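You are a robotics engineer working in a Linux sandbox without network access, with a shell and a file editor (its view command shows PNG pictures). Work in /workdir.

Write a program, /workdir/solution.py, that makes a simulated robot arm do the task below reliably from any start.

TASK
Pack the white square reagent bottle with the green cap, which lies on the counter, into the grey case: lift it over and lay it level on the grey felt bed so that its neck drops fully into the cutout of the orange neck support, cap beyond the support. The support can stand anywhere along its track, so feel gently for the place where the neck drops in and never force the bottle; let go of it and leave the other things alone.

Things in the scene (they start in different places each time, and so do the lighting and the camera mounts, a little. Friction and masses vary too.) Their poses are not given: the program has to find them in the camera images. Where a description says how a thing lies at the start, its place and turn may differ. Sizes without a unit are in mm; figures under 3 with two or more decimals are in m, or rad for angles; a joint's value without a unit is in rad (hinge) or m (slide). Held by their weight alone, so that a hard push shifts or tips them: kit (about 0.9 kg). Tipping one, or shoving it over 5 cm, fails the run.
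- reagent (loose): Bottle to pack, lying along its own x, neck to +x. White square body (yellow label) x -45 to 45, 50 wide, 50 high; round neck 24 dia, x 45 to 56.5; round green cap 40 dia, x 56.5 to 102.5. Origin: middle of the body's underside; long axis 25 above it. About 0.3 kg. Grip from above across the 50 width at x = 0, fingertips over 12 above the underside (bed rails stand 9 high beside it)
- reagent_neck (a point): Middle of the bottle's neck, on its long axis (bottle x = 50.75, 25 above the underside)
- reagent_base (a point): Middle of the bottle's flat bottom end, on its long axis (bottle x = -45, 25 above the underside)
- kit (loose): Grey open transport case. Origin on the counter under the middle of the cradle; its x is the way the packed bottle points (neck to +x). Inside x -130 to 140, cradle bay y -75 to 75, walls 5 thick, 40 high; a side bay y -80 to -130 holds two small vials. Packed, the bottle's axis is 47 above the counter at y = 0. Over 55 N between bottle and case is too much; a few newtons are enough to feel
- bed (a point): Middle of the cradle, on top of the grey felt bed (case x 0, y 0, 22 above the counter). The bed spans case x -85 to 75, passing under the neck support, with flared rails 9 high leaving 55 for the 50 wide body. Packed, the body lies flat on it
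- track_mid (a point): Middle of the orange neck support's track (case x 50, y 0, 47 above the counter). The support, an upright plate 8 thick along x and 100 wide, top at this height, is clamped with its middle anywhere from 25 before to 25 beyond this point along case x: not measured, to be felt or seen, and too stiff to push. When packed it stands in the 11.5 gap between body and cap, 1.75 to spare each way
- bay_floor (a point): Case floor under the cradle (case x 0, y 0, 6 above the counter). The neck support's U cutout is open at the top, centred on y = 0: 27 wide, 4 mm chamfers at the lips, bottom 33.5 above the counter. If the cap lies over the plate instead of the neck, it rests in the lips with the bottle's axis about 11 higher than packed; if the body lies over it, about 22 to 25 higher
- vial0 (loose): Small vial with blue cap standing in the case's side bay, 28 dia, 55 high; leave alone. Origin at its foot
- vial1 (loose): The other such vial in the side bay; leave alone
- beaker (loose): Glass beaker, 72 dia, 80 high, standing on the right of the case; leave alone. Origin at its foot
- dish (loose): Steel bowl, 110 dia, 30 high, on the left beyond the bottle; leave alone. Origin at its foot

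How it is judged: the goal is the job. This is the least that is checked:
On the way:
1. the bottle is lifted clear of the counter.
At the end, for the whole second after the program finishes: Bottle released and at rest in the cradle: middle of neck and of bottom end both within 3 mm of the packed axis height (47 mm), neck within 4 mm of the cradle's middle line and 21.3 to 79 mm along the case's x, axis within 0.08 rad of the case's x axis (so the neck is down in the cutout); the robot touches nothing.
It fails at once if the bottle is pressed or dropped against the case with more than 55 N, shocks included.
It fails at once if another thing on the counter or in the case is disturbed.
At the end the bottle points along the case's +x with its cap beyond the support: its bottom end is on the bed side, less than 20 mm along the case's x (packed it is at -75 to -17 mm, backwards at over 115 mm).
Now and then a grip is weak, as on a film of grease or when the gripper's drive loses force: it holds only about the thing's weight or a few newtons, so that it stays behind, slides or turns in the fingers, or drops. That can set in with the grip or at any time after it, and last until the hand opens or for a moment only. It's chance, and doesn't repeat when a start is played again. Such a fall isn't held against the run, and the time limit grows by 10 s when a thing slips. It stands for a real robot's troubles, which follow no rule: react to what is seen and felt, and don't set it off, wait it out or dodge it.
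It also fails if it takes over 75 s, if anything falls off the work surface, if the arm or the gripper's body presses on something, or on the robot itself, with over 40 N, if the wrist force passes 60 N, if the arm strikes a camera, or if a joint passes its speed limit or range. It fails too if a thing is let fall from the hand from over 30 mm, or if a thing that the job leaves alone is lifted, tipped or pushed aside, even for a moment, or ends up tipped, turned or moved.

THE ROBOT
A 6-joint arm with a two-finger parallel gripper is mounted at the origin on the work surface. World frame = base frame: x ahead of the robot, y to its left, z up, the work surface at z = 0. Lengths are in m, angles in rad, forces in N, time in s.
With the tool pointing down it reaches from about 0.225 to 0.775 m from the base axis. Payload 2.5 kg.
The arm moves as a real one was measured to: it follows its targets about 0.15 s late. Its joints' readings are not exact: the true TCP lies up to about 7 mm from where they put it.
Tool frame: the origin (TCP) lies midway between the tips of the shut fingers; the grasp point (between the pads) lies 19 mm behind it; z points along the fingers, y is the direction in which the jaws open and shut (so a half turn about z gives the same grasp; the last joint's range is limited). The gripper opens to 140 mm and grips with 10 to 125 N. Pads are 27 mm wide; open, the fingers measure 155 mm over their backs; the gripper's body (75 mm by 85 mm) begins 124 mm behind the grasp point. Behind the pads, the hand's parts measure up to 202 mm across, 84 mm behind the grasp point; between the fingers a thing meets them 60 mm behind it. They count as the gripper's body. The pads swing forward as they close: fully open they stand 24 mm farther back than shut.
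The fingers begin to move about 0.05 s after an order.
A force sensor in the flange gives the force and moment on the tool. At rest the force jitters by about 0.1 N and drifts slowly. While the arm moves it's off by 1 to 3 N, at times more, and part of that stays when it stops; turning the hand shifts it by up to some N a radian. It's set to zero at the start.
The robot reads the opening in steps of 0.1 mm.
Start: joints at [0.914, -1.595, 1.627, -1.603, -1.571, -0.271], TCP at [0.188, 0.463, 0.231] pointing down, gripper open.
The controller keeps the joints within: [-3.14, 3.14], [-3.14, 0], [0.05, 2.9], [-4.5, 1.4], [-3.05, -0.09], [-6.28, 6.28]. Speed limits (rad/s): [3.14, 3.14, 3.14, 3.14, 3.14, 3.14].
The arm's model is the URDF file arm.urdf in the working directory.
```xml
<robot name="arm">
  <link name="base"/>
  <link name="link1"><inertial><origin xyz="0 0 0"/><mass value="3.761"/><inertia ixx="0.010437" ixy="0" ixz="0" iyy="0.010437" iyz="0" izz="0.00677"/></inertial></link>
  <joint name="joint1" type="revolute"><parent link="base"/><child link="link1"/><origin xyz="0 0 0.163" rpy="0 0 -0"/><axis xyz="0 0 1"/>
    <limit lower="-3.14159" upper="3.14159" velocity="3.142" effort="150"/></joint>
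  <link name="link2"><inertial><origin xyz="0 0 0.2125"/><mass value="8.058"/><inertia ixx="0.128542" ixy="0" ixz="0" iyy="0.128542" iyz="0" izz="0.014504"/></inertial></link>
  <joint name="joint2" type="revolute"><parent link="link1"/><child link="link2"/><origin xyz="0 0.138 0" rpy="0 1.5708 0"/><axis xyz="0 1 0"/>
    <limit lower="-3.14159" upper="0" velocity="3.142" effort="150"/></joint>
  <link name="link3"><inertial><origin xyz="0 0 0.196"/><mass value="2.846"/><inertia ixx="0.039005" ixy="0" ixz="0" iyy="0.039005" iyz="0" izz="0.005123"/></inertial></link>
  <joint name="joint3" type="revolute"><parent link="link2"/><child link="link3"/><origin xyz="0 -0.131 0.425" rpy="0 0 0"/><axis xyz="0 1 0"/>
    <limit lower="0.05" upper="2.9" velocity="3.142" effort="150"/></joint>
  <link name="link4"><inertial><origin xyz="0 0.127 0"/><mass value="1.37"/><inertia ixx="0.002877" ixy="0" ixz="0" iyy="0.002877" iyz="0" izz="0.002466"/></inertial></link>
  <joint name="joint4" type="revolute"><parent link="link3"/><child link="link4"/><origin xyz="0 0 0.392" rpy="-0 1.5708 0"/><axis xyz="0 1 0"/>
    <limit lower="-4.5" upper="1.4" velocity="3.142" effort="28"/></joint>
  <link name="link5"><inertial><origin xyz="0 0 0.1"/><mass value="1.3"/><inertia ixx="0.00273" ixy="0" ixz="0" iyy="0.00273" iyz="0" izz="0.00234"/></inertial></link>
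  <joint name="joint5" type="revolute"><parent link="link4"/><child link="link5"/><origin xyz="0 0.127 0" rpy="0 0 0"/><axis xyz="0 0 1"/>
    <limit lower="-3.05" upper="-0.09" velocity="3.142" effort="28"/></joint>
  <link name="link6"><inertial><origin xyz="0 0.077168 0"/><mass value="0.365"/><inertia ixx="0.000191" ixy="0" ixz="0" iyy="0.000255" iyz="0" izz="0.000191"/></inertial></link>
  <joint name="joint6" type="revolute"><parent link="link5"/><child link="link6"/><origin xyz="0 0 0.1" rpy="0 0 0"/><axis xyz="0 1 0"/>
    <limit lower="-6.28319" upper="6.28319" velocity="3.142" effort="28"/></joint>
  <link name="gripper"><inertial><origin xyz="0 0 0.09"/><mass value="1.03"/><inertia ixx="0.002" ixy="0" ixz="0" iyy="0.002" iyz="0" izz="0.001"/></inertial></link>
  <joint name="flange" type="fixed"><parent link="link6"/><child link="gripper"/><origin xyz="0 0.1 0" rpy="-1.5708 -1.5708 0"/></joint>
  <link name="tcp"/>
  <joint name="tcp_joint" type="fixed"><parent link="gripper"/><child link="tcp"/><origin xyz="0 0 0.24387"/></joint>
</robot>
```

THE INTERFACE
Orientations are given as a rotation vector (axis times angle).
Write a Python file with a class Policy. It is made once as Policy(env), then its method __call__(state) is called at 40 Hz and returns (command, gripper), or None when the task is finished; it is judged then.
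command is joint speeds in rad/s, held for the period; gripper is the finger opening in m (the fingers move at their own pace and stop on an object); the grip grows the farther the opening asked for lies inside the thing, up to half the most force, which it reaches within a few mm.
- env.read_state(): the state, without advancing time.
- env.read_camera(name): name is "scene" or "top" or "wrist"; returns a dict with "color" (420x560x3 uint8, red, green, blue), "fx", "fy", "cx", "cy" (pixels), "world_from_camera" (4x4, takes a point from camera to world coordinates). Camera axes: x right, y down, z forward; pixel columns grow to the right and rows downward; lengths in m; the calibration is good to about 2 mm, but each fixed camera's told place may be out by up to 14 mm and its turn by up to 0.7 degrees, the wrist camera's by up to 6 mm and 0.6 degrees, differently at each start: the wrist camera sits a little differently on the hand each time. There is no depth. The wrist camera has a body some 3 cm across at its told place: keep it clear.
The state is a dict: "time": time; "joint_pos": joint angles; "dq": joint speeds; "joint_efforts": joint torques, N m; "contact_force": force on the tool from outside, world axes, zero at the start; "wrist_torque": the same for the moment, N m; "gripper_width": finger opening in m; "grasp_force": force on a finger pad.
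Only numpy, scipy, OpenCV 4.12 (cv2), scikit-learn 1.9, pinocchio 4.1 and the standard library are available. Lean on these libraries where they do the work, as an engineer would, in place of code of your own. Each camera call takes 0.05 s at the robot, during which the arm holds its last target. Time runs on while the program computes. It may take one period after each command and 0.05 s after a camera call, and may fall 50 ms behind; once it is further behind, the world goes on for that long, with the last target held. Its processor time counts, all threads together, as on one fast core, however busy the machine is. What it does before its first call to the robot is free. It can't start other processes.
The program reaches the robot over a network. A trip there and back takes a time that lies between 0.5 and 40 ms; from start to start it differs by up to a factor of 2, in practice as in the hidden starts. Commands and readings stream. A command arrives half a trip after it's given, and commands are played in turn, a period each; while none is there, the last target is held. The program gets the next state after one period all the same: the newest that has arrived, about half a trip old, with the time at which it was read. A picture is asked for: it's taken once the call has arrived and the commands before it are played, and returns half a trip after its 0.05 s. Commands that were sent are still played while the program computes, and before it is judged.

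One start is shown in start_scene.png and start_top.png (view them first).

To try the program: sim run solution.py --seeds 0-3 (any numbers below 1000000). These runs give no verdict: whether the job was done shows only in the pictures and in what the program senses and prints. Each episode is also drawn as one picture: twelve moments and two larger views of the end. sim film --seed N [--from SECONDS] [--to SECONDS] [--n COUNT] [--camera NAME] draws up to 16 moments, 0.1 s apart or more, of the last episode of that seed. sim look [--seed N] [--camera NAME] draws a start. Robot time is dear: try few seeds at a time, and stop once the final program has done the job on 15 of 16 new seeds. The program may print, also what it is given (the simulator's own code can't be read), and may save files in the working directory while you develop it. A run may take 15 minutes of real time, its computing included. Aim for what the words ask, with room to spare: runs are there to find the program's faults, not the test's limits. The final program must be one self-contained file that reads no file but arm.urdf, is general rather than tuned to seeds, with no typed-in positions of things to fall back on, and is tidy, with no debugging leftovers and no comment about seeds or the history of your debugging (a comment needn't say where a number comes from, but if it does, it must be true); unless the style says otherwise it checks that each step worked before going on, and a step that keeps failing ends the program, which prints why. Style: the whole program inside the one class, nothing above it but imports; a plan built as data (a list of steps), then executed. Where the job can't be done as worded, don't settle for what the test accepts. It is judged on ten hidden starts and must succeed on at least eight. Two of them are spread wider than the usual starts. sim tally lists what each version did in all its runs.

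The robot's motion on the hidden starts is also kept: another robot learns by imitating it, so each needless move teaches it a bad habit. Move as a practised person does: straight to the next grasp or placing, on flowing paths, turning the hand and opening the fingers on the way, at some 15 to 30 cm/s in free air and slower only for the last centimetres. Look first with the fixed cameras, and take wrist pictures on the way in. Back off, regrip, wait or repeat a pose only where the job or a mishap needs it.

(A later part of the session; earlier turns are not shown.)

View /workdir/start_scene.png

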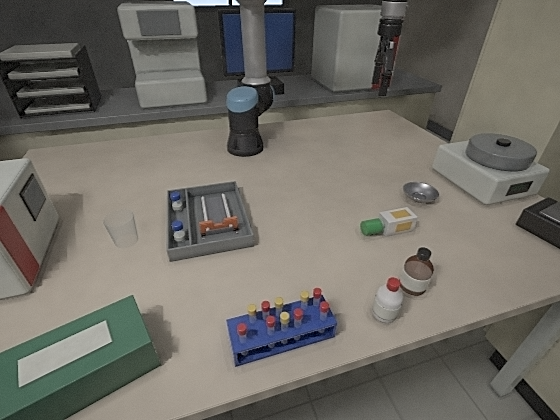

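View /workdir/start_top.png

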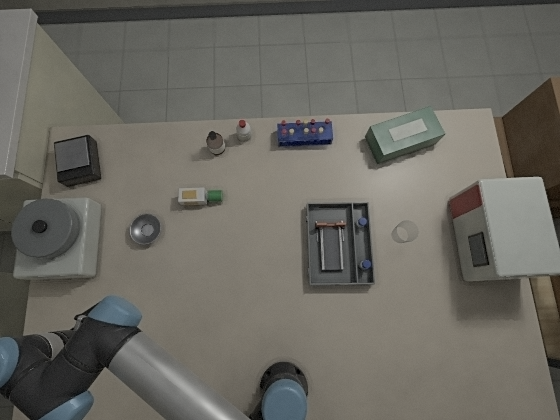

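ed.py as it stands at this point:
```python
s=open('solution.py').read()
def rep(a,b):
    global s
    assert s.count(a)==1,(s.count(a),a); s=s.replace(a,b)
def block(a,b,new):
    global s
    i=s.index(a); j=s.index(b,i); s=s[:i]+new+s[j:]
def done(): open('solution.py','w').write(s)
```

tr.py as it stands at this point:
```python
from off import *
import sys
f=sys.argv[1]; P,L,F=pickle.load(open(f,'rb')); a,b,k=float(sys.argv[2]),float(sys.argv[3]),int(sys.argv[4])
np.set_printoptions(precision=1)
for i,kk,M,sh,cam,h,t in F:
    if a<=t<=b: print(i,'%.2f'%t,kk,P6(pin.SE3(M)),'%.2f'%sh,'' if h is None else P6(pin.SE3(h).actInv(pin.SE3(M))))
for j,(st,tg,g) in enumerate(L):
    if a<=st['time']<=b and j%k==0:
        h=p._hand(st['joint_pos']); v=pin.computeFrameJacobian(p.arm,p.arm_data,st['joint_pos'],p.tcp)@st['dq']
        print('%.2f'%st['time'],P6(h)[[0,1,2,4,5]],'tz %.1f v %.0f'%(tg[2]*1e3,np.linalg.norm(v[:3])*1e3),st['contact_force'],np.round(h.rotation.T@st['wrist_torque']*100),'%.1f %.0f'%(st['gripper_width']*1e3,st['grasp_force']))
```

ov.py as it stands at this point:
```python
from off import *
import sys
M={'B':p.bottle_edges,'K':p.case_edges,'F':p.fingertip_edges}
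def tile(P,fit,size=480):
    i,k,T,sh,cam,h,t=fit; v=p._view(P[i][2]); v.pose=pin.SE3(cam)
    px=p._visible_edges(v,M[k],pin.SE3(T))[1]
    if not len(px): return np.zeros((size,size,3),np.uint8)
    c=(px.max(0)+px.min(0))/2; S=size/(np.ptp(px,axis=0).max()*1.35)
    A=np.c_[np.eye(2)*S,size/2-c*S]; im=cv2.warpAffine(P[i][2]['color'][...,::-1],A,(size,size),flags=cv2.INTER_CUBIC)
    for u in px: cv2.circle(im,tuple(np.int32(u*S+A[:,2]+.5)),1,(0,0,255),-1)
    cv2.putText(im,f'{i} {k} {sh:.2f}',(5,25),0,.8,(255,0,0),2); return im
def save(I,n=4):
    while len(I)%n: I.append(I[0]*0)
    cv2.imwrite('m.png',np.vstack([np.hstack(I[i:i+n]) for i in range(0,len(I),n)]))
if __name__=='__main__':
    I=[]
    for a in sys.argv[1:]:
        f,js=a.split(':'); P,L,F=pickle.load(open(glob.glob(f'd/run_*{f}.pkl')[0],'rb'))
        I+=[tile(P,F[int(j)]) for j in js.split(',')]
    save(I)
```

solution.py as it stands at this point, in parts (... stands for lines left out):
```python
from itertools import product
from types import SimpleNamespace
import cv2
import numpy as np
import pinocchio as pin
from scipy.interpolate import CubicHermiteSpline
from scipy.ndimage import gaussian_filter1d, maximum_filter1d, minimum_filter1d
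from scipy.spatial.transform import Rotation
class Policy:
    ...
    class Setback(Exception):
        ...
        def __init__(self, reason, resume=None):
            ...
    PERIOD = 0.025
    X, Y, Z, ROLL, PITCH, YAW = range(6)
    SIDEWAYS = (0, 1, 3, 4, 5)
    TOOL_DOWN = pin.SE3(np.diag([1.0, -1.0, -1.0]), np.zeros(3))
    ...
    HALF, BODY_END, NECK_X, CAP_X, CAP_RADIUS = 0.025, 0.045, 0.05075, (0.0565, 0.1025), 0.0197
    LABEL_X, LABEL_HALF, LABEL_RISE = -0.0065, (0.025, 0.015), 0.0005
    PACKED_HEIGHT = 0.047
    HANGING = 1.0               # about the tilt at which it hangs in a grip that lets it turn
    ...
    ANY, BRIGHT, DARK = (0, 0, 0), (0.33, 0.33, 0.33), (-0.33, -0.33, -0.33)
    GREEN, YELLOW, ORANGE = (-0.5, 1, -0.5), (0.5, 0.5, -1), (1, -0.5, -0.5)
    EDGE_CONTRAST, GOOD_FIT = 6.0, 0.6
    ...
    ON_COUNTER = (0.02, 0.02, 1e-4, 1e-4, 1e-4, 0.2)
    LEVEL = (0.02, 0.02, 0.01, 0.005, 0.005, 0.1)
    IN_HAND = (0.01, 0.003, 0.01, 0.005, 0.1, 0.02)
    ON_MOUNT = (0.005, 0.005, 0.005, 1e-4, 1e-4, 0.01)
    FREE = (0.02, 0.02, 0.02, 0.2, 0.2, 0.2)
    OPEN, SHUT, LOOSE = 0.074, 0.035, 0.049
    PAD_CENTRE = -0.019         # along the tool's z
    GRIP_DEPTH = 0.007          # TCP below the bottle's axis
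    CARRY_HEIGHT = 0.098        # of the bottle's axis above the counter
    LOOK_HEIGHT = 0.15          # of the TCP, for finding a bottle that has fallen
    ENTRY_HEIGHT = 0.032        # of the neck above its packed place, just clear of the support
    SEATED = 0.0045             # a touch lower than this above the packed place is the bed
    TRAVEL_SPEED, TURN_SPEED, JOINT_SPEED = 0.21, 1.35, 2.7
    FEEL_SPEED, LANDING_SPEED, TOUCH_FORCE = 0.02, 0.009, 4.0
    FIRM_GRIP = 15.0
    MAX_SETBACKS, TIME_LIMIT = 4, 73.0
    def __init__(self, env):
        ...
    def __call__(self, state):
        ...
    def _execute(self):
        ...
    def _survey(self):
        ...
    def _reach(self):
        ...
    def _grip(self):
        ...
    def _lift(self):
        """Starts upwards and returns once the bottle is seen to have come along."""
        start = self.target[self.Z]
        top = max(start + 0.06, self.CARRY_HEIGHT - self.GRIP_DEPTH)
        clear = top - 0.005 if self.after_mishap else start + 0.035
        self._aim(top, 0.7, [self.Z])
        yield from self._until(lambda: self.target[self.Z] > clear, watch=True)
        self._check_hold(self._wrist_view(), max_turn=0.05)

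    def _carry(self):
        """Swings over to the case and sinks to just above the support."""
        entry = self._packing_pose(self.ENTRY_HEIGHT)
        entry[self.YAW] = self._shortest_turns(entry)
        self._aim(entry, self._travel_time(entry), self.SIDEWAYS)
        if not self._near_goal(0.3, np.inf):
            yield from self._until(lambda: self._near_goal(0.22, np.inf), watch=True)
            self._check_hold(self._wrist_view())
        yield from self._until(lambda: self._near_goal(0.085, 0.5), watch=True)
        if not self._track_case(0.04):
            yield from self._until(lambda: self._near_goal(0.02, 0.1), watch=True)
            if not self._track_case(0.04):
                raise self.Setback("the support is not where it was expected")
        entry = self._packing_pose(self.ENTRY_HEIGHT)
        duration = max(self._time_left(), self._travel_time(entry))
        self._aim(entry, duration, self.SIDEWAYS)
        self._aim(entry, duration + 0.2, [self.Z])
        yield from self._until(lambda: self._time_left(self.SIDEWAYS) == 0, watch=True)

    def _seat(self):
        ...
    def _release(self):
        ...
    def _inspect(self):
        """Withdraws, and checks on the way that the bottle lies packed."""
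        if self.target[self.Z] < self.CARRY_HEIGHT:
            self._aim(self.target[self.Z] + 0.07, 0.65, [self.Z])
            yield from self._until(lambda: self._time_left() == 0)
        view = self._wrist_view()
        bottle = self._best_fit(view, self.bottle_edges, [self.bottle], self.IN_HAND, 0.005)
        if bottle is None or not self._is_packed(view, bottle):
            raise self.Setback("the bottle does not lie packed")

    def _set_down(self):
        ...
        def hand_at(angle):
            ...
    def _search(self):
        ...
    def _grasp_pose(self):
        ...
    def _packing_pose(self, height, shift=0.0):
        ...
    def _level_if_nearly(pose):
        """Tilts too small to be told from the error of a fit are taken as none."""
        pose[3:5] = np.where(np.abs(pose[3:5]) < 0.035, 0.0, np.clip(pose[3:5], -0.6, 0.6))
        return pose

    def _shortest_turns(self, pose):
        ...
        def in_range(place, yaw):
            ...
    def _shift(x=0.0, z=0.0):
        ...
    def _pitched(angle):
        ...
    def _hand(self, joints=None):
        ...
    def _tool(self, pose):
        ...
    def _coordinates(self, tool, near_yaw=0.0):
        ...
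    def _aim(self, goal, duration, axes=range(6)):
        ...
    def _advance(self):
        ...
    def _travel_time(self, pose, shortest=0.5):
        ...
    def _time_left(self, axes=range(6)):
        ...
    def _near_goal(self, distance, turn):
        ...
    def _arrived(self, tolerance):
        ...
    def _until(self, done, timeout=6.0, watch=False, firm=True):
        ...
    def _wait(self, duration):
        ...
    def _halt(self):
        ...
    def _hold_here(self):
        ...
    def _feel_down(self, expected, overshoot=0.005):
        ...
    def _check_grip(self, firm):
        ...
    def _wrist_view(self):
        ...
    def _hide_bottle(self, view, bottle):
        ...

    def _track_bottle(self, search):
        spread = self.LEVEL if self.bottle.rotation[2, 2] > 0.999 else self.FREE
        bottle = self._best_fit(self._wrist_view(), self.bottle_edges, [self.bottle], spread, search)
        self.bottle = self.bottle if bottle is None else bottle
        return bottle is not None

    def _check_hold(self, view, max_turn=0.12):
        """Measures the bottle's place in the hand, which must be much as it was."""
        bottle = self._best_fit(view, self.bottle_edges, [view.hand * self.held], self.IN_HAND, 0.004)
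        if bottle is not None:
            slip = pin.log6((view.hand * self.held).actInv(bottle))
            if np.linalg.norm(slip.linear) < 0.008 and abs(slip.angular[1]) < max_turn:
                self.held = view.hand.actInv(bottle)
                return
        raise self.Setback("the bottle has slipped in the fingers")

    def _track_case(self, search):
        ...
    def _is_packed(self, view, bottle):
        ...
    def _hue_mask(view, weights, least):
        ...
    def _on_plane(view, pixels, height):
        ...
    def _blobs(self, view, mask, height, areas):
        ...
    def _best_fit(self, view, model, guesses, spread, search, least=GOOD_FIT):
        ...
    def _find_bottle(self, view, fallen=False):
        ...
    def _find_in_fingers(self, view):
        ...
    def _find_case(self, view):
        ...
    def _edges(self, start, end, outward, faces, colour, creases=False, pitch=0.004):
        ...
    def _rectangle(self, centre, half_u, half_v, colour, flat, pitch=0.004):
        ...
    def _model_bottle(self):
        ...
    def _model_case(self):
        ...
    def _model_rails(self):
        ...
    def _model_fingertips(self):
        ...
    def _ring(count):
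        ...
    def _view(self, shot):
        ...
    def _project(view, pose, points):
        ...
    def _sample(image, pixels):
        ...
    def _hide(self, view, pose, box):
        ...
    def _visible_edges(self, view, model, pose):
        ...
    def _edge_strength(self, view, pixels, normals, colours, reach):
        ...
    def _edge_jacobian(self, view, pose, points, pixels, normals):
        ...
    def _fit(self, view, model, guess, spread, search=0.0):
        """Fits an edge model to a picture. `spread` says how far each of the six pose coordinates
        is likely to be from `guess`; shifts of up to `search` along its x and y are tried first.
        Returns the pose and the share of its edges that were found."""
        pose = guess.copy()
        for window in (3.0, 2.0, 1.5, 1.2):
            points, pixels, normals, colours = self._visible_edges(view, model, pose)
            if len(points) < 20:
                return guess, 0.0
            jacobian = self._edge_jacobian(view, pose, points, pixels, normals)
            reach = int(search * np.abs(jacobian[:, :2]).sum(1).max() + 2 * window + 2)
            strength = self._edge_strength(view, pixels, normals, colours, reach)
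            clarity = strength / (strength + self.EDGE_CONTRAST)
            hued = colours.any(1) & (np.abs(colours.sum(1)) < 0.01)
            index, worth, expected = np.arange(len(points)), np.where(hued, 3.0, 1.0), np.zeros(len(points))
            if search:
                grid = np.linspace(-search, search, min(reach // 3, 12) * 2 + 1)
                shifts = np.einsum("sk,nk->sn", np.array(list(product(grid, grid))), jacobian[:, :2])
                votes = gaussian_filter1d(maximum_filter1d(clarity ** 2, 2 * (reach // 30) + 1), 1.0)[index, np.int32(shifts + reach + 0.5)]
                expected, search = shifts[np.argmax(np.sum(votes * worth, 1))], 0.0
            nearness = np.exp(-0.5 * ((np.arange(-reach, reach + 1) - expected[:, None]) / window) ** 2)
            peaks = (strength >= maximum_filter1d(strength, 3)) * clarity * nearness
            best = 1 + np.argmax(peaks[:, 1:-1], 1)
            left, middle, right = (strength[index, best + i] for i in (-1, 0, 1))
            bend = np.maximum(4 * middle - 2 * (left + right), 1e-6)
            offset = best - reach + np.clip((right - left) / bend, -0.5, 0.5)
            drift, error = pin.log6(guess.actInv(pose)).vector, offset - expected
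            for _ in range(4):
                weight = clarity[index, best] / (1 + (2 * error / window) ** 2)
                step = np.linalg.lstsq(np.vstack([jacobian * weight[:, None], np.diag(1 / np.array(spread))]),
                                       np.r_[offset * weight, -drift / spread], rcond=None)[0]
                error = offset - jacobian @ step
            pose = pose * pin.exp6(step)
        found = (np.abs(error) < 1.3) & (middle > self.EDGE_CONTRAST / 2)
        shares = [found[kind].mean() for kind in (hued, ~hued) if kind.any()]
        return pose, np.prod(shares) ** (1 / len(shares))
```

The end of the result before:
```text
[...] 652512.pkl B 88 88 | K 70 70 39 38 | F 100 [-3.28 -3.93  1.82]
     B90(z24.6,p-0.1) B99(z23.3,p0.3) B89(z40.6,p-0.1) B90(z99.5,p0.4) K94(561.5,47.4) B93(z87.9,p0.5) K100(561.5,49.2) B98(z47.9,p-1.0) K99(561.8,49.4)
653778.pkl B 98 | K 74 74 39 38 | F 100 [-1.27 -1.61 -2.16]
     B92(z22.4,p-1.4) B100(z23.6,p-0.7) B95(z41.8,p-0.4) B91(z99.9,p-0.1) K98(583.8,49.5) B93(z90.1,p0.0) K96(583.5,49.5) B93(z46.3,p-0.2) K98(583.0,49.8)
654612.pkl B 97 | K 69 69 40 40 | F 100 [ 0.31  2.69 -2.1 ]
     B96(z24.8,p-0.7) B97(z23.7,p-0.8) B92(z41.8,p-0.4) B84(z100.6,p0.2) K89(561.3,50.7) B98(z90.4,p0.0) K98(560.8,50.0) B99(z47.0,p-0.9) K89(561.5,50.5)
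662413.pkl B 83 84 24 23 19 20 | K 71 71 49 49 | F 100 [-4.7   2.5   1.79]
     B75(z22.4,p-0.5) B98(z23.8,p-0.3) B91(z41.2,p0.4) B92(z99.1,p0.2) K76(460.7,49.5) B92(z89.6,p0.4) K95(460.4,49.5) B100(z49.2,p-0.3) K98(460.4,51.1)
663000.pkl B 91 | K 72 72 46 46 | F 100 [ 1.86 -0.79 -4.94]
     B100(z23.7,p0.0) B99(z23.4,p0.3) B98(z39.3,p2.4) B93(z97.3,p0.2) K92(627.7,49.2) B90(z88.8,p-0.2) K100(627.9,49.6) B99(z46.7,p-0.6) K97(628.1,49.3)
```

```bash
cd /workdir; python - <<'E'
from ed import *
rep("bottle = self._best_fit(view, self.bottle_edges, [self.bottle], self.IN_HAND, 0.005)","bottle = self._best_fit(view, self.bottle_edges, [self.bottle], self.LEVEL, 0.005)")
rep("weight = clarity[index, best] / (1","weight = np.sqrt(worth) * clarity[index, best] / (1")
done()
E
python ev.py | grep '^   '
sed -i "s/'K' if model is s.case_edges else 'F'/'F' if model is s.fingertip_edges else 'K'/; s/s.fits\[:40\]/s.fits[-14:]/" devtail.txt
cat > inj.txt <<'E'
    def _packing_pose(s,h,shift=0.): return super()._packing_pose(h,shift+BIAS)
E
for b in 0.005 -0.005; do (cat solution.py devtail.txt inj.txt; echo "BIAS=$b") > dev.py; sim run dev.py --seeds 13; done
```

```text
     B83(z22.7,p-1.0) B91(z25.1,p0.1) B87(z42.3,p0.3) B90(z100.1,p-0.0) K97(607.6,44.7) B96(z88.0,p-0.0) K94(608.4,48.9) B86(z47.5,p-1.0) K96(608.4,49.0)
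     B85(z23.7,p-2.2) B88(z25.3,p-0.5) B88(z41.3,p0.0) B87(z99.0,p-0.1) K94(569.8,49.6) B92(z99.2,p-0.2) K98(570.1,49.4) B97(z89.7,p-0.3) K99(570.2,49.6) B87(z47.6,p-0.7) K100(570.4,49.7)
     B94(z23.8,p-1.2) B90(z24.2,p-1.2) B93(z40.8,p-0.3) B97(z99.0,p-0.2) K82(553.7,48.5) B99(z89.1,p-0.6) K84(554.0,49.5) B100(z47.3,p-0.8) K93(554.4,50.1)
     B86(z27.4,p-2.0) B91(z29.7,p-0.5) B72(z44.7,p-0.1) B89(z99.4,p-0.4) K98(627.5,53.4) B92(z91.8,p-0.7) K99(627.5,53.9) B95(z52.1,p-0.7) K100(627.4,53.9)
     B84(z22.9,p-1.3) B91(z25.1,p-0.2) B91(z41.2,p0.3) B89(z100.0,p0.1) K97(546.7,48.5) B96(z89.6,p0.3) K98(547.3,49.5) B89(z47.5,p-0.8) K96(547.2,49.5)
     B93(z23.3,p-1.4) B98(z23.8,p-0.8) B89(z40.2,p-0.9) B96(z98.5,p-0.7) K93(492.4,46.7) B97(z88.0,p-0.6) K83(492.2,48.9) B87(z47.0,p-0.6) K81(492.1,49.0)
     B98(z21.5,p1.6) B94(z24.2,p0.0) B94(z39.9,p0.1) B95(z98.0,p0.7) K99(622.1,48.7) B96(z87.5,p0.3) K100(622.3,49.3) B99(z47.0,p-0.9) K100(622.3,49.4)
     B91(z24.0,p-0.1) B95(z24.4,p0.0) B92(z40.2,p0.2) B92(z97.8,p-0.0) K79(489.3,47.0) B95(z87.8,p0.0) K87(489.7,49.0) B86(z47.2,p-0.4) K86(489.6,49.1)
     B90(z24.3,p-0.0) B96(z24.2,p0.0) B85(z40.7,p0.4) B88(z99.8,p0.7) K92(561.4,46.7) B93(z87.9,p0.7) K100(561.5,49.4) B98(z47.6,p-0.8) K99(561.8,49.5)
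     B92(z22.1,p-1.6) B99(z23.9,p-0.6) B95(z42.0,p-0.3) B93(z99.9,p-0.1) K98(583.8,49.9) B91(z90.3,p-0.1) K96(583.5,49.6) B97(z47.4,p-0.8) K95(583.0,49.9)
     B96(z24.7,p-0.7) B98(z24.4,p-0.5) B90(z41.9,p-0.1) B86(z100.7,p0.2) K90(561.3,50.8) B98(z90.8,p0.0) K98(560.8,50.0) B100(z47.8,p-1.2) K89(561.6,50.5)
     B74(z21.3,p-0.8) B98(z23.7,p-0.2) B89(z41.1,p0.3) B87(z99.0,p0.2) K73(460.9,51.6) B93(z89.4,p0.2) K95(460.5,49.6) B100(z48.5,p-1.1) K98(460.5,51.2)
     B99(z24.2,p0.1) B99(z24.1,p0.2) B98(z39.4,p2.4) B90(z97.5,p0.2) K92(627.7,49.3) B90(z88.7,p-0.2) K99(628.0,49.8) B99(z47.0,p-1.0) K97(628.1,49.6)
seed 13: ran (11.47 s)
  peaks (forces smoothed over 0.04 s; joint_speed as a share of its limit): {'wrist_N': 24.02, 'joint_speed': 0.21}
  printed:
    The body touched 23 mm up; feeling on.
    The body touched 23 mm up; feeling on.
    The bottle is packed.
    neck in case [ 1.3  0.2 -1.9] [-0.4, -1.0, 0.1] shares B90 B90 B88 B88 B98 K97 B98 K96 B98 K96 B98 K97 B95 K99 d/run_1799214958893.pkl
seed 13 drawn, picture: /workdir/pics/film_20_13.png
1 run
seed 13: ran (11.44 s)
  peaks (forces smoothed over 0.04 s; joint_speed as a share of its limit): {'wrist_N': 12.27, 'joint_speed': 0.22}
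  printed:
    The cap touched 9 mm up; feeling on.
    The cap touched 8 mm up; feeling on.
    The bottle is packed.
    neck in case [-0.7  0.1 -2. ] [-0.4, -0.9, 0.0] shares B90 B88 B88 B97 K96 B98 K98 B100 K88 K88 B99 K97 B98 K98 d/run_1799214971389.pkl
seed 13 drawn, picture: /workdir/pics/film_21_13.png
1 run
```

```bash
cd /workdir; python - <<'E'
from ed import *
rep("self._check_hold(self._wrist_view(), max_turn=0.05)","self._check_hold(self._wrist_view())")
rep("view, max_turn=0.12)","view)"); rep("< max_turn","< 0.09"); rep("< 0.035, 0.0,","< 0.05, 0.0,")
done()
E
cat > inj2.txt <<'E'
Dev=Policy
class Policy(Dev):
    t0=None; over=False
    def __call__(s,st):
        if s.t0 is None and s.held is not None: s.t0=st['time']
        act=s.t0 is not None and not s.over and st['time']>=s.t0+START
        if act and FAKE and st['time']<s.t0+START+DUR+.3 and st['gripper_width']>.045: st=dict(st,grasp_force=64.)
        r=super().__call__(st)
        if r is not None and act:
            if r[1]>.06: s.over=True
            elif st['time']<s.t0+START+DUR: r=(r[0],W)
        if len(s.log)%20==0: s.dump()
        return r
E
inj(){ (cat solution.py devtail.txt inj2.txt; echo "START,DUR,W,FAKE=$2") > dev.py; echo "== $2"; sim run dev.py --seeds $1; }; declare -f inj > inj.sh
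inj 14 0,0.8,0.051,True; inj 15 1.0,0.12,0.0503,True;  inj 16 1.0,9,0.0497,False
```

```text
== 0,0.8,0.051,True
seed 14: ran (17.62 s)
  peaks (forces smoothed over 0.04 s; joint_speed as a share of its limit): {'wrist_N': 9.23, 'joint_speed': 0.65}
  printed:
    4.0 s, lift: the bottle has slipped in the fingers
    4.6 s, set down: the bottle has left the fingers
    The bottle is packed.
    neck in case [-1.   0.7 -4.1] [-0.4, 0.7, 0.1] shares K0 B100 B99 B98 B99 B98 K83 K84 B97 K85 K85 B98 K84 K83 d/run_1799214999382.pkl
seed 14 drawn, picture: /workdir/pics/film_22_14.png
1 run
== 1.0,0.12,0.0503,True
seed 15: ran (23.18 s)
  peaks (forces smoothed over 0.04 s; joint_speed as a share of its limit): {'wrist_N': 9.9, 'joint_speed': 0.71}
  printed:
    4.6 s, carry: the bottle has left the fingers
    10.3 s, lift: the grip has gone weak
    10.6 s, set down: the bottle has left the fingers
    The bottle is packed.
    neck in case [-0.7  1.  -0.3] [-1.3, 0.5, 0.4] shares B80 B85 B84 B91 K71 K56 B94 K91 B93 K84 K84 B99 K87 K88 d/run_1799215016984.pkl
seed 15 drawn, picture: /workdir/pics/film_23_15.png
1 run
== 1.0,9,0.0497,False
seed 16: ran (19.74 s, 0.05 s of it while the program computed)
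  peaks (forces smoothed over 0.04 s; joint_speed as a share of its limit): {'wrist_N': 7.59, 'joint_speed': 0.49}
  printed:
    4.5 s, carry: the grip has gone weak
    The bottle is packed.
    neck in case [-3.2  0.3 -6. ] [0.1, 2.5, 0.0] shares B96 K0 K0 B98 B97 B89 B89 B96 B93 K97 B92 K100 B92 K100 d/run_1799215050299.pkl
seed 16 drawn, picture: /workdir/pics/film_24_16.png
1 run
```

View /workdir/pics/film_23_15.png

View /workdir/pics/film_24_16.png

```bash
cd /workdir; python tr.py d/run_1799215016984.pkl 4.2 5.2 2 | cut -c1-150;  python tr.py d/run_1799215016984.pkl 9.3 11 2| cut -c1-150; python tr.py d/run_1799215050299.pkl 4.3 10 6| cut -c1-150; python ov.py 050299:-2,-1,-4 016984:-2
```

View /workdir/m.png

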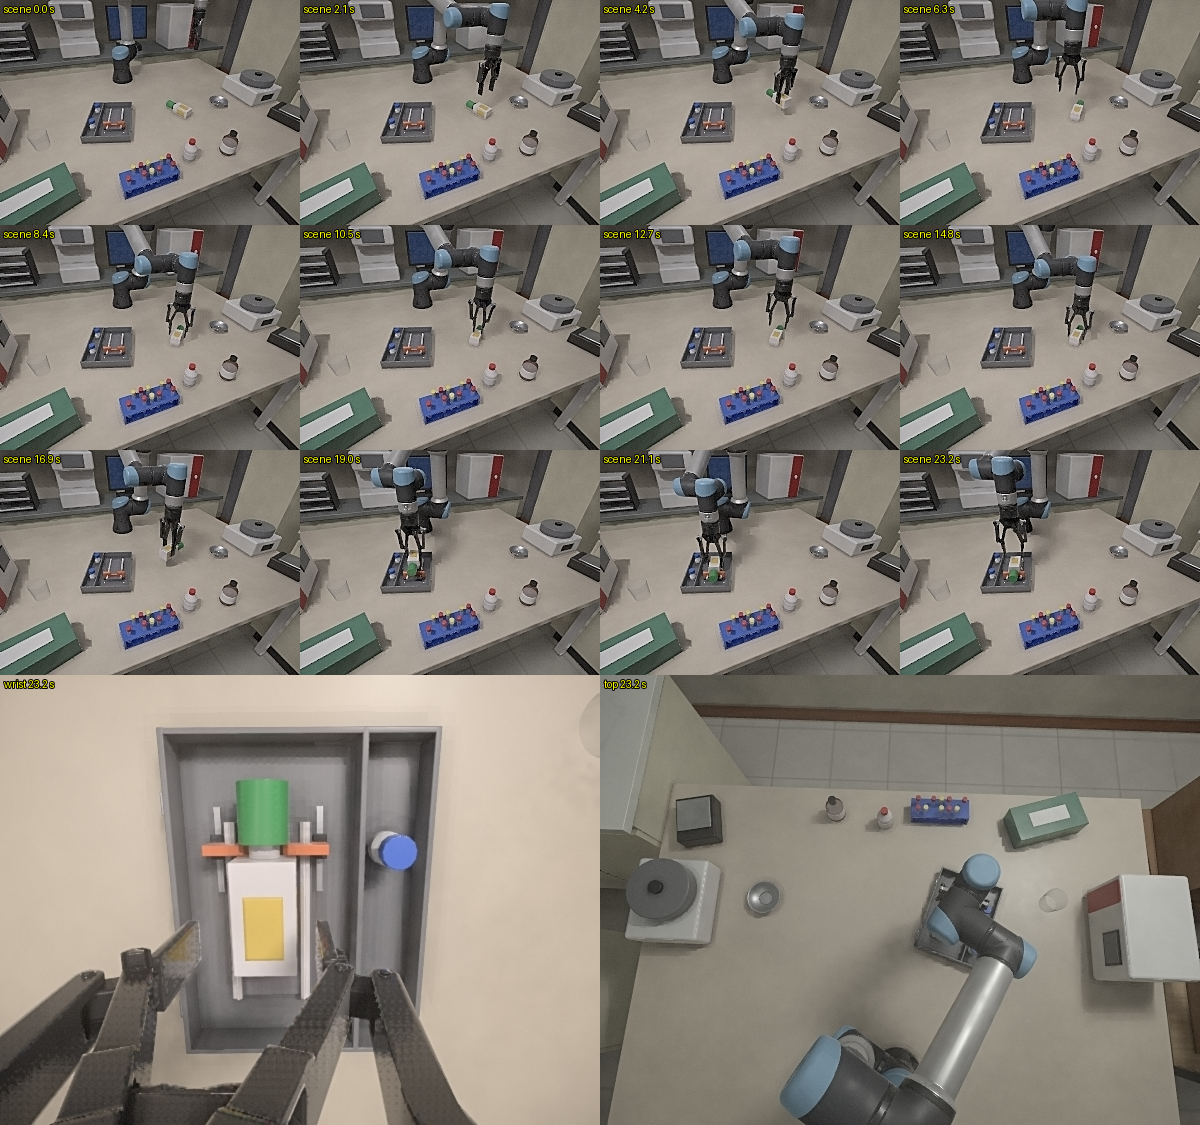

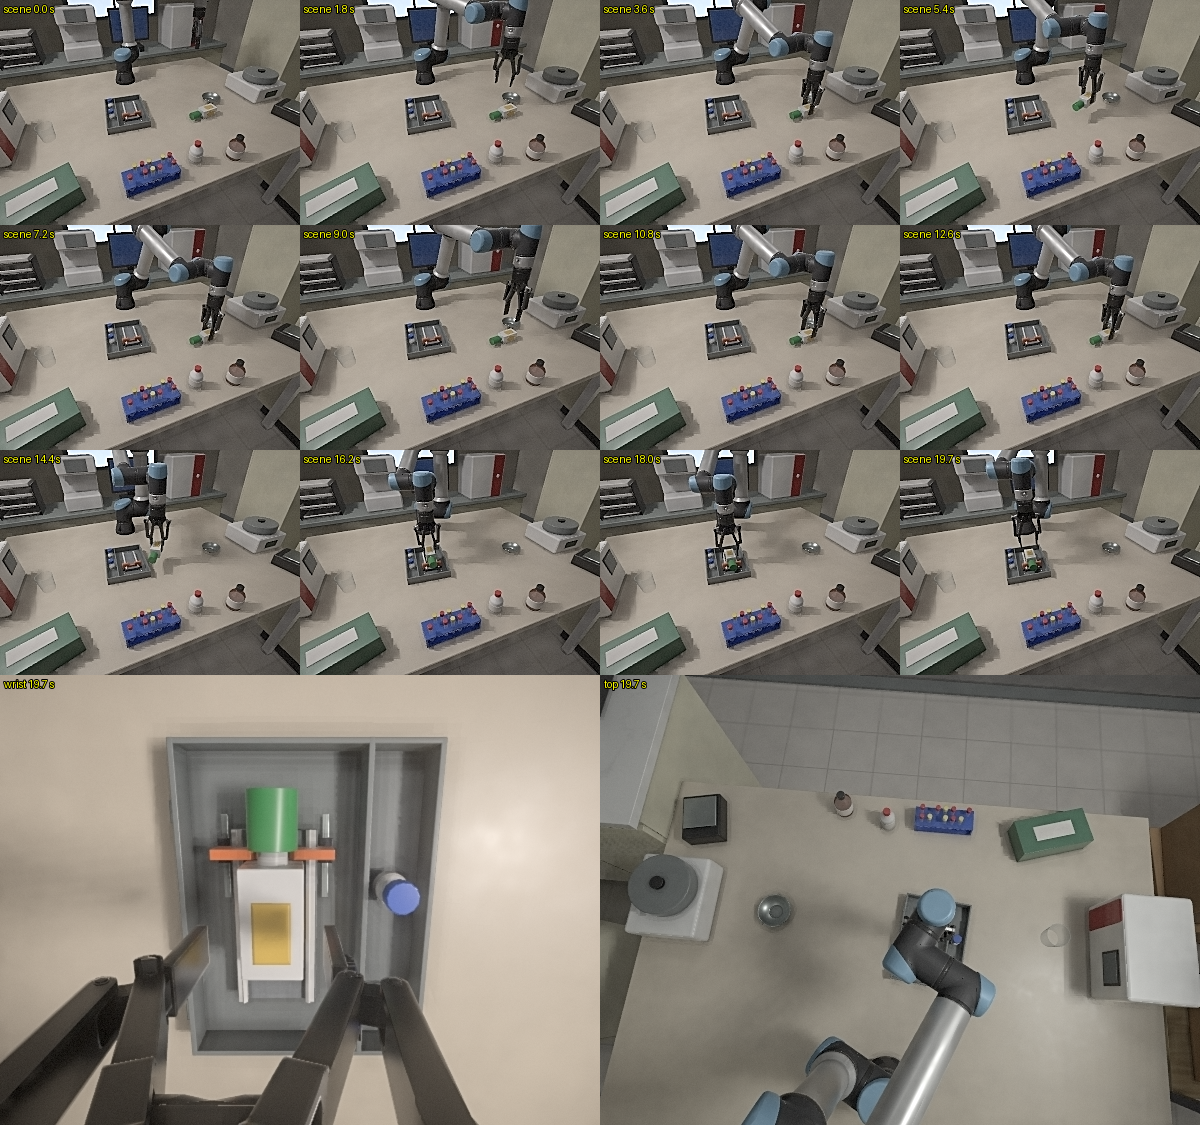

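```text
4.21 [ 548.2  186.8   88.6    0.  -166.8] tz 91.0 v 83 [-4.3 -1.6 -2.7] [ -9. -23.   5.] 48.2 64
4.26 [ 547.4  182.8   89.6   -0.  -169.3] tz 91.0 v 88 [-3.8 -2.  -3. ] [ -7. -21.   4.] 48.2 64
4.31 [ 546.6  178.3   90.2   -0.  -172.1] tz 91.0 v 97 [-4.2 -2.7 -3. ] [-10. -22.   3.] 48.2 64
4.36 [ 545.7  173.3   90.4   -0.  -175.2] tz 91.0 v 106 [-3.7 -2.9 -2.7] [ -8. -19.   0.] 48.2 64
4.41 [ 544.7  167.8   90.6   -0.  -178.5] tz 91.0 v 115 [-3.4 -2.8 -2.2] [ -9. -17.   0.] 48.2 64
4.46 [543.7 162.   90.7  -0.  177.9] tz 91.0 v 122 [-4.3 -1.7  0.1] [  2. -10.   2.] 50.2 64
4.51 [542.8 155.8  90.9  -0.  174. ] tz 91.0 v 131 [-4.4 -1.8  0.2] [-12. -10.   1.] 50.3 64
4.56 [541.7 149.2  91.   -0.  169.9] tz 91.0 v 137 [-3.3 -1.5 -1.2] [ -8. -11.  -0.] 46.3 64
4.61 [540.5 142.3  91.   -0.  165.6] tz 91.0 v 144 [-4.6 -0.9  0.8] [-7. -9.  0.] 36.1 0
4.66 [539.2 135.1  91.    0.  161.1] tz 91.0 v 148 [-3.1 -1.1 -0.3] [ -6. -11.  -1.] 35.0 0
4.71 [538.  127.9  91.   -0.  156.7] tz 91.0 v 140 [-2.8 -0.2  0.1] [  0. -10.  -0.] 35.0 0
4.76 [536.8 121.4  91.    0.  152.7] tz 91.0 v 124 [-2.6 -0.8  0.2] [ 4. -8. -1.] 35.0 0
4.81 [535.8 115.9  91.    0.  149.3] tz 91.0 v 99 [-3.3 -0.9  0.2] [ 5. -9. -1.] 35.0 0
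4.86 [535.1 111.7  91.    0.  146.7] tz 91.0 v 72 [-2.3 -0.5 -0.1] [  5. -11.  -0.] 35.0 0
4.91 [534.6 108.8  91.1   0.  145. ] tz 91.0 v 44 [-2.4 -1.3  0.1] [  4. -13.   0.] 35.0 0
4.96 [534.2 107.2  91.    0.  143.9] tz 91.0 v 25 [-2.9 -1.1  0.6] [ 2. -9.  0.] 35.0 0
5.01 [534.1 106.3  91.    0.  143.3] tz 91.0 v 13 [-3.1 -0.3  0.9] [-3. -9.  0.] 39.0 0
5.06 [534.  105.8  91.    0.  143. ] tz 91.0 v 7 [-3.2 -0.6  0.9] [-4. -6. -3.] 51.2 0
5.11 [533.9 105.5  91.    0.  142.8] tz 91.1 v 3 [-3.3 -0.7  1.2] [-3. -6. -4.] 63.5 0
5.16 [533.9 105.4  91.    0.  142.7] tz 92.2 v 2 [-3.  -0.6  0.9] [-3. -6. -1.] 73.3 0
9.32 [556.1 163.2  22.5  -0.  138.4] tz 19.0 v 20 [-3.3 -0.5  0.6] [-6. -5. -4.] 74.0 0
9.37 [556.1 163.2  21.5  -0.  138.4] tz 18.3 v 20 [-3.5 -0.1  0.6] [-6. -7. -2.] 74.0 0
9.42 [556.1 163.2  20.5  -0.  138.4] tz 17.9 v 19 [-3.4 -0.1  0.8] [-5. -6. -1.] 74.0 0
9.47 [556.  163.2  19.5  -0.  138.4] tz 17.4 v 16 [-3.6 -0.7  0.9] [-5. -4. -2.] 74.0 0
9.52 [556.  163.2  18.8  -0.  138.4] tz 17.0 v 13 [-3.1 -0.7  1.2] [-7. -2. -3.] 74.0 0
9.57 [556.  163.2  18.2  -0.  138.4] tz 16.5 v 12 [-3.3 -0.5  0.6] [-3. -5. -2.] 74.0 0
9.62 [556.  163.2  17.7  -0.  138.4] tz 16.1 v 11 [-3.7 -0.4  0.7] [-5. -5. -2.] 74.0 0
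9.67 [556.  163.2  17.2  -0.  138.4] tz 15.6 v 10 [-3.8 -0.9  0. ] [-6. -7. -4.] 74.0 0
9.72 [556.1 163.2  16.7  -0.  138.4] tz 17.0 v 9 [-3.5 -0.8  0.6] [-6. -6. -4.] 74.0 0
9.77 [556.  163.2  16.4  -0.  138.4] tz 17.0 v 3 [-3.6 -0.6  0. ] [-5. -5. -2.] 70.0 0
9.82 [556.  163.2  16.5  -0.  138.4] tz 17.0 v 4 [-3.6 -0.8  0.7] [-6. -5. -3.] 58.0 0
9.87 [556.2 163.2  17.    0.  138.4] tz 17.0 v 12 [0.5 0.2 3.3] [ -93. -100.   -2.] 48.1 65
9.92 [556.2 163.2  17.    0.  138.4] tz 17.2 v 1 [-2.5 -0.6  1.7] [-14. -24.  -2.] 48.2 65
9.97 [556.2 163.2  17.    0.  138.4] tz 19.3 v 1 [-2.6 -0.4  0.9] [-18. -25.  -2.] 48.2 65
10.02 [556.1 163.2  17.1  -0.  138.4] tz 23.2 v 7 [-3.  -0.1 -2.7] [-14. -14.  -2.] 48.1 65
10.07 [555.8 163.2  17.8  -0.  138.4] tz 28.5 v 24 [-3.   0.1 -2.7] [-10.  -5.  -2.] 48.1 64
10.12 [555.6 163.2  19.6  -0.1 138.4] tz 35.0 v 53 [-3.8 -0.2 -2.1] [-7. -2. -4.] 49.1 30
10.17 [555.7 163.2  23.   -0.1 138.4] tz 42.3 v 81 [-3.5 -1.9 -2.2] [ -4. -10.  -3.] 49.4 19
10.22 [555.8 163.2  27.7  -0.  138.4] tz 50.0 v 105 [-3.7 -1.2 -1.4] [-5. -7. -3.] 49.4 17
10.27 [555.8 163.2  33.4  -0.  138.4] tz 57.7 v 125 [-4.5 -1.4 -1.4] [ 1. -7. -3.] 49.4 15
10.32 [555.9 163.2  40.   -0.  138.4] tz 64.1 v 140 [-4.  -1.1 -1.7] [ 8. -7. -6.] 49.3 13
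10.37 [556.  163.2  47.1  -0.  138.4] tz 68.8 v 143 [-4.2 -0.7 -0.6] [11. -6. -6.] 49.3 10
10.42 [556.3 163.3  54.2  -0.  138.4] tz 72.0 v 134 [-2.9 -0.6  0.4] [ -9. -15.  -2.] 42.2 0
10.47 [556.3 163.3  60.4   0.  138.4] tz 73.6 v 113 [-3.1 -0.3  1.1] [-3. -8. -1.] 35.2 0
10.52 [556.4 163.2  65.4   0.  138.4] tz 73.8 v 87 [-3.8 -1.4  1.6] [-9. -7. -5.] 35.0 0
10.57 [556.4 163.3  69.    0.  138.4] tz 73.8 v 59 [-3.  -0.1  0.8] [-7. -6. -3.] 35.0 0
10.62 [556.3 163.2  71.3   0.  138.4] tz 73.8 v 33 [-3.4 -0.9  0.1] [-7. -6. -4.] 35.0 0
10.67 [556.3 163.2  72.5   0.  138.4] tz 73.8 v 17 [-3.2 -0.5 -0. ] [-9. -6. -6.] 35.0 0
10.72 [556.2 163.2  73.1   0.  138.4] tz 73.8 v 9 [-3.2 -0.6 -0.2] [-5. -9. -3.] 35.0 0
10.77 [556.1 163.2  73.4   0.  138.4] tz 73.8 v 4 [-3.1 -0.8  0.1] [-7. -7. -3.] 45.0 0
10.82 [556.1 163.2  73.6   0.  138.4] tz 73.8 v 3 [-3.4 -0.5 -0. ] [-8. -9. -0.] 57.4 0
10.87 [556.1 163.2  73.7   0.  138.4] tz 74.5 v 1 [-3.7 -0.5 -0. ] [-8. -7. -2.] 69.9 0
10.92 [556.1 163.2  73.8   0.  138.4] tz 76.4 v 2 [-3.4 -0.3 -0. ] [-8. -7.  0.] 73.9 0
10.97 [556.  163.2  74.   -0.  138.4] tz 79.4 v 10 [-3.8 -0.2 -0.5] [-6. -8. -2.] 74.0 0
5 4.91 B [607.9 307.6  24.6  -0.1   0.1 -84.6] 0.00 [ -82.8 -131.1   66.2  180.    -0.1   27.6]
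5 4.91 B [607.9 307.7  24.7  -0.1   0.1 -84.6] 0.00 [ -82.9 -131.2   66.1  180.    -0.1   27.6]
5 4.91 B [543.3 166.3  98.4  -0.1   0.9 -57.1] 0.92 [  0.6  -0.   -7.6 179.9  -0.8   0. ]
5 4.91 K [491.5 -99.9  48.4   0.    0.   -6. ] 0.40 [ 195.7  188.3   42.5 -180.     0.   -51. ]
5 4.91 K [492.1 -99.   50.6   0.   -0.   -6. ] 0.47 [ 195.3  187.3   40.3 -180.     0.   -51. ]
6 8.51 B [607.7 308.4  23.9   0.2   0.6 -84.5] 0.96 [  -0.5    0.6  121.5 -179.9   -0.6   -0.1]
6 8.51 K [476.  -95.5  47.   -0.    0.   -6.4] 0.00 [389.2 169.5  98.1 180.   -0.1 -78.2]
6 8.51 K [476.  -95.5  47.   -0.    0.   -6.4] 0.00 [389.2 169.5  98.1 180.   -0.1 -78.2]
7 8.51 B [607.7 308.4  24.    0.2   0.6 -84.6] 0.98 [  -0.5    0.5  123.6 -179.9   -0.6   -0.1]
8 9.11 B [607.8 308.2  24.    0.2   0.6 -84.5] 0.97 [   0.1    0.1  104.4 -179.8   -0.6   -0.1]
4.36 [587.3 262.7  90.2   0.  -75.8] tz 91.0 v 205 [-2.4  9.1 -3.7] [  6. -47.  16.] 48.1 64
4.51 [573.  231.4  90.8   0.  -69.6] tz 91.0 v 251 [-2.8  7.4 -2.9] [  8. -44.  18.] 49.7 10
4.66 [556.9 196.2  90.9   0.  -62.8] tz 91.0 v 239 [-5.8  5.4 -3.1] [-12. -25.  15.] 49.7 9
4.81 [545.7 172.3  90.9   0.  -58.2] tz 91.0 v 103 [-3.6  5.8 -2.5] [-19. -22.  18.] 49.7 9
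5.01 [542.2 165.1  90.8   0.  -56.7] tz 91.0 v 8 [-4.1  6.4 -3.4] [ -4. -34.  16.] 49.7 9
5.16 [543.6 168.4  90.7   0.  -57.3] tz 91.0 v 72 [-3.8  5.2 -2.3] [-16. -22.  15.] 49.7 9
5.31 [551.9 185.9  90.9   0.  -60.8] tz 91.0 v 181 [-5.1  6.  -4.2] [-13. -25.  13.] 49.7 9
5.46 [565.8 215.5  91.    0.  -66.6] tz 91.0 v 246 [-4.7  6.5 -3.6] [ -7. -32.  13.] 49.7 9
5.61 [581.7 250.1  91.    0.  -73.4] tz 91.0 v 252 [-4.8  7.1 -2.9] [ -0. -41.  14.] 49.7 9
5.76 [596.  281.5  90.7   0.  -79.5] tz 86.1 v 198 [-3.   7.9 -1.9] [  5. -53.  14.] 49.7 9
5.91 [604.9 301.5  85.8   0.  -83.3] tz 71.0 v 105 [-2.4  8.5 -1.9] [  6. -62.  15.] 49.7 9
6.06 [607.3 306.9  72.3   0.  -84.4] tz 52.6 v 110 [-2.9  8.7 -2.4] [ -2. -45.  13.] 49.7 9
6.21 [607.6 307.6  54.8  -0.  -84.6] tz 37.5 v 116 [-3.   7.7 -3.3] [ -6. -39.  14.] 49.7 9
6.36 [607.5 307.7  39.8  -0.  -84.6] tz 32.6 v 76 [-2.4  7.8 -3.2] [ -8. -41.  13.] 49.7 9
6.51 [607.4 307.7  33.4  -0.  -84.6] tz 30.6 v 19 [-1.9  7.7 -2.9] [ -5. -41.  14.] 49.7 9
6.66 [607.6 307.7  30.6  -0.  -84.6] tz 27.6 v 19 [-2.4  7.9 -3.2] [ -7. -41.  14.] 49.7 9
6.81 [607.6 307.7  27.7  -0.  -84.6] tz 24.6 v 20 [-2.4  7.8 -2.9] [ -7. -40.  13.] 49.7 9
6.96 [607.6 307.7  24.7  -0.  -84.6] tz 21.6 v 20 [-2.1  7.8 -1.8] [ -6. -42.  14.] 49.7 9
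7.11 [607.6 307.7  21.7  -0.  -84.6] tz 19.2 v 20 [-2.5  7.7 -3.2] [ -6. -37.  15.] 49.7 9
7.26 [607.5 307.7  19.2  -0.  -84.6] tz 17.8 v 12 [-2.3  7.3 -3.1] [ -5. -37.  15.] 49.7 9
7.41 [607.7 307.8  18.   -0.  -84.6] tz 18.0 v 7 [-4.9  7.2  3.4] [-67. -23.  16.] 49.7 10
7.56 [607.8 307.8  17.7  -0.  -84.6] tz 19.2 v 2 [-2.7  7.6  0.3] [ -8. -34.  14.] 71.8 0
7.71 [607.6 307.7  19.9  -0.  -84.6] tz 34.6 v 43 [-1.7  7.6 -1.2] [ -4. -34.  14.] 74.0 0
7.86 [607.6 307.7  33.5  -0.  -84.6] tz 62.4 v 136 [-2.1  7.1 -1.2] [ -4. -34.  14.] 74.0 0
8.01 [607.9 307.8  59.   -0.  -84.6] tz 94.9 v 198 [-2.1  8.2 -1.1] [ -3. -35.  14.] 74.0 0
8.16 [608.1 307.9  90.4  -0.  -84.6] tz 125.1 v 212 [-2.6  7.6 -0.7] [ -6. -34.  15.] 74.0 0
8.31 [608.2 307.9 120.3   0.  -84.6] tz 145.5 v 178 [-3.   7.9  0.5] [ -7. -35.  14.] 74.0 0
8.46 [608.2 307.9 141.5   0.  -84.6] tz 150.0 v 95 [-3.3  8.2 -0.2] [ -4. -34.  15.] 74.0 0
8.71 [607.9 307.8 149.6   0.  -84.6] tz 146.9 v 1 [-3.2  8.1 -0.1] [ -7. -34.  14.] 74.0 0
8.86 [607.9 307.9 146.8   0.  -84.6] tz 136.6 v 40 [-2.   7.5  0.7] [ -7. -35.  15.] 74.0 0
9.01 [607.9 308.2 137.6   0.  -84.6] tz 121.3 v 82 [-2.1  8.4  0.8] [ -7. -34.  13.] 74.0 0
9.21 [607.6 308.4 118.5  -0.  -84.6] tz 103.6 v 79 [-2.5  8.1 -0.3] [ -9. -34.  14.] 74.0 0
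9.36 [607.9 308.5 105.2   0.  -84.5] tz 85.8 v 107 [-2.7  7.8  1. ] [ -6. -36.  15.] 74.0 0
9.51 [607.9 308.4  88.3  -0.  -84.5] tz 70.5 v 112 [-2.2  7.8  0.2] [ -8. -34.  14.] 74.0 0
9.66 [607.8 308.3  72.9  -0.  -84.5] tz 60.0 v 91 [-2.9  7.3 -0.4] [ -9. -35.  13.] 74.0 0
9.81 [607.7 308.3  62.   -0.  -84.5] tz 57.0 v 52 [-2.5  7.2  0.1] [ -8. -35.  13.] 74.0 0
9.96 [607.7 308.3  57.7  -0.  -84.5] tz 55.5 v 10 [-2.6  8.3  0.2] [ -7. -35.  12.] 74.0 0
```

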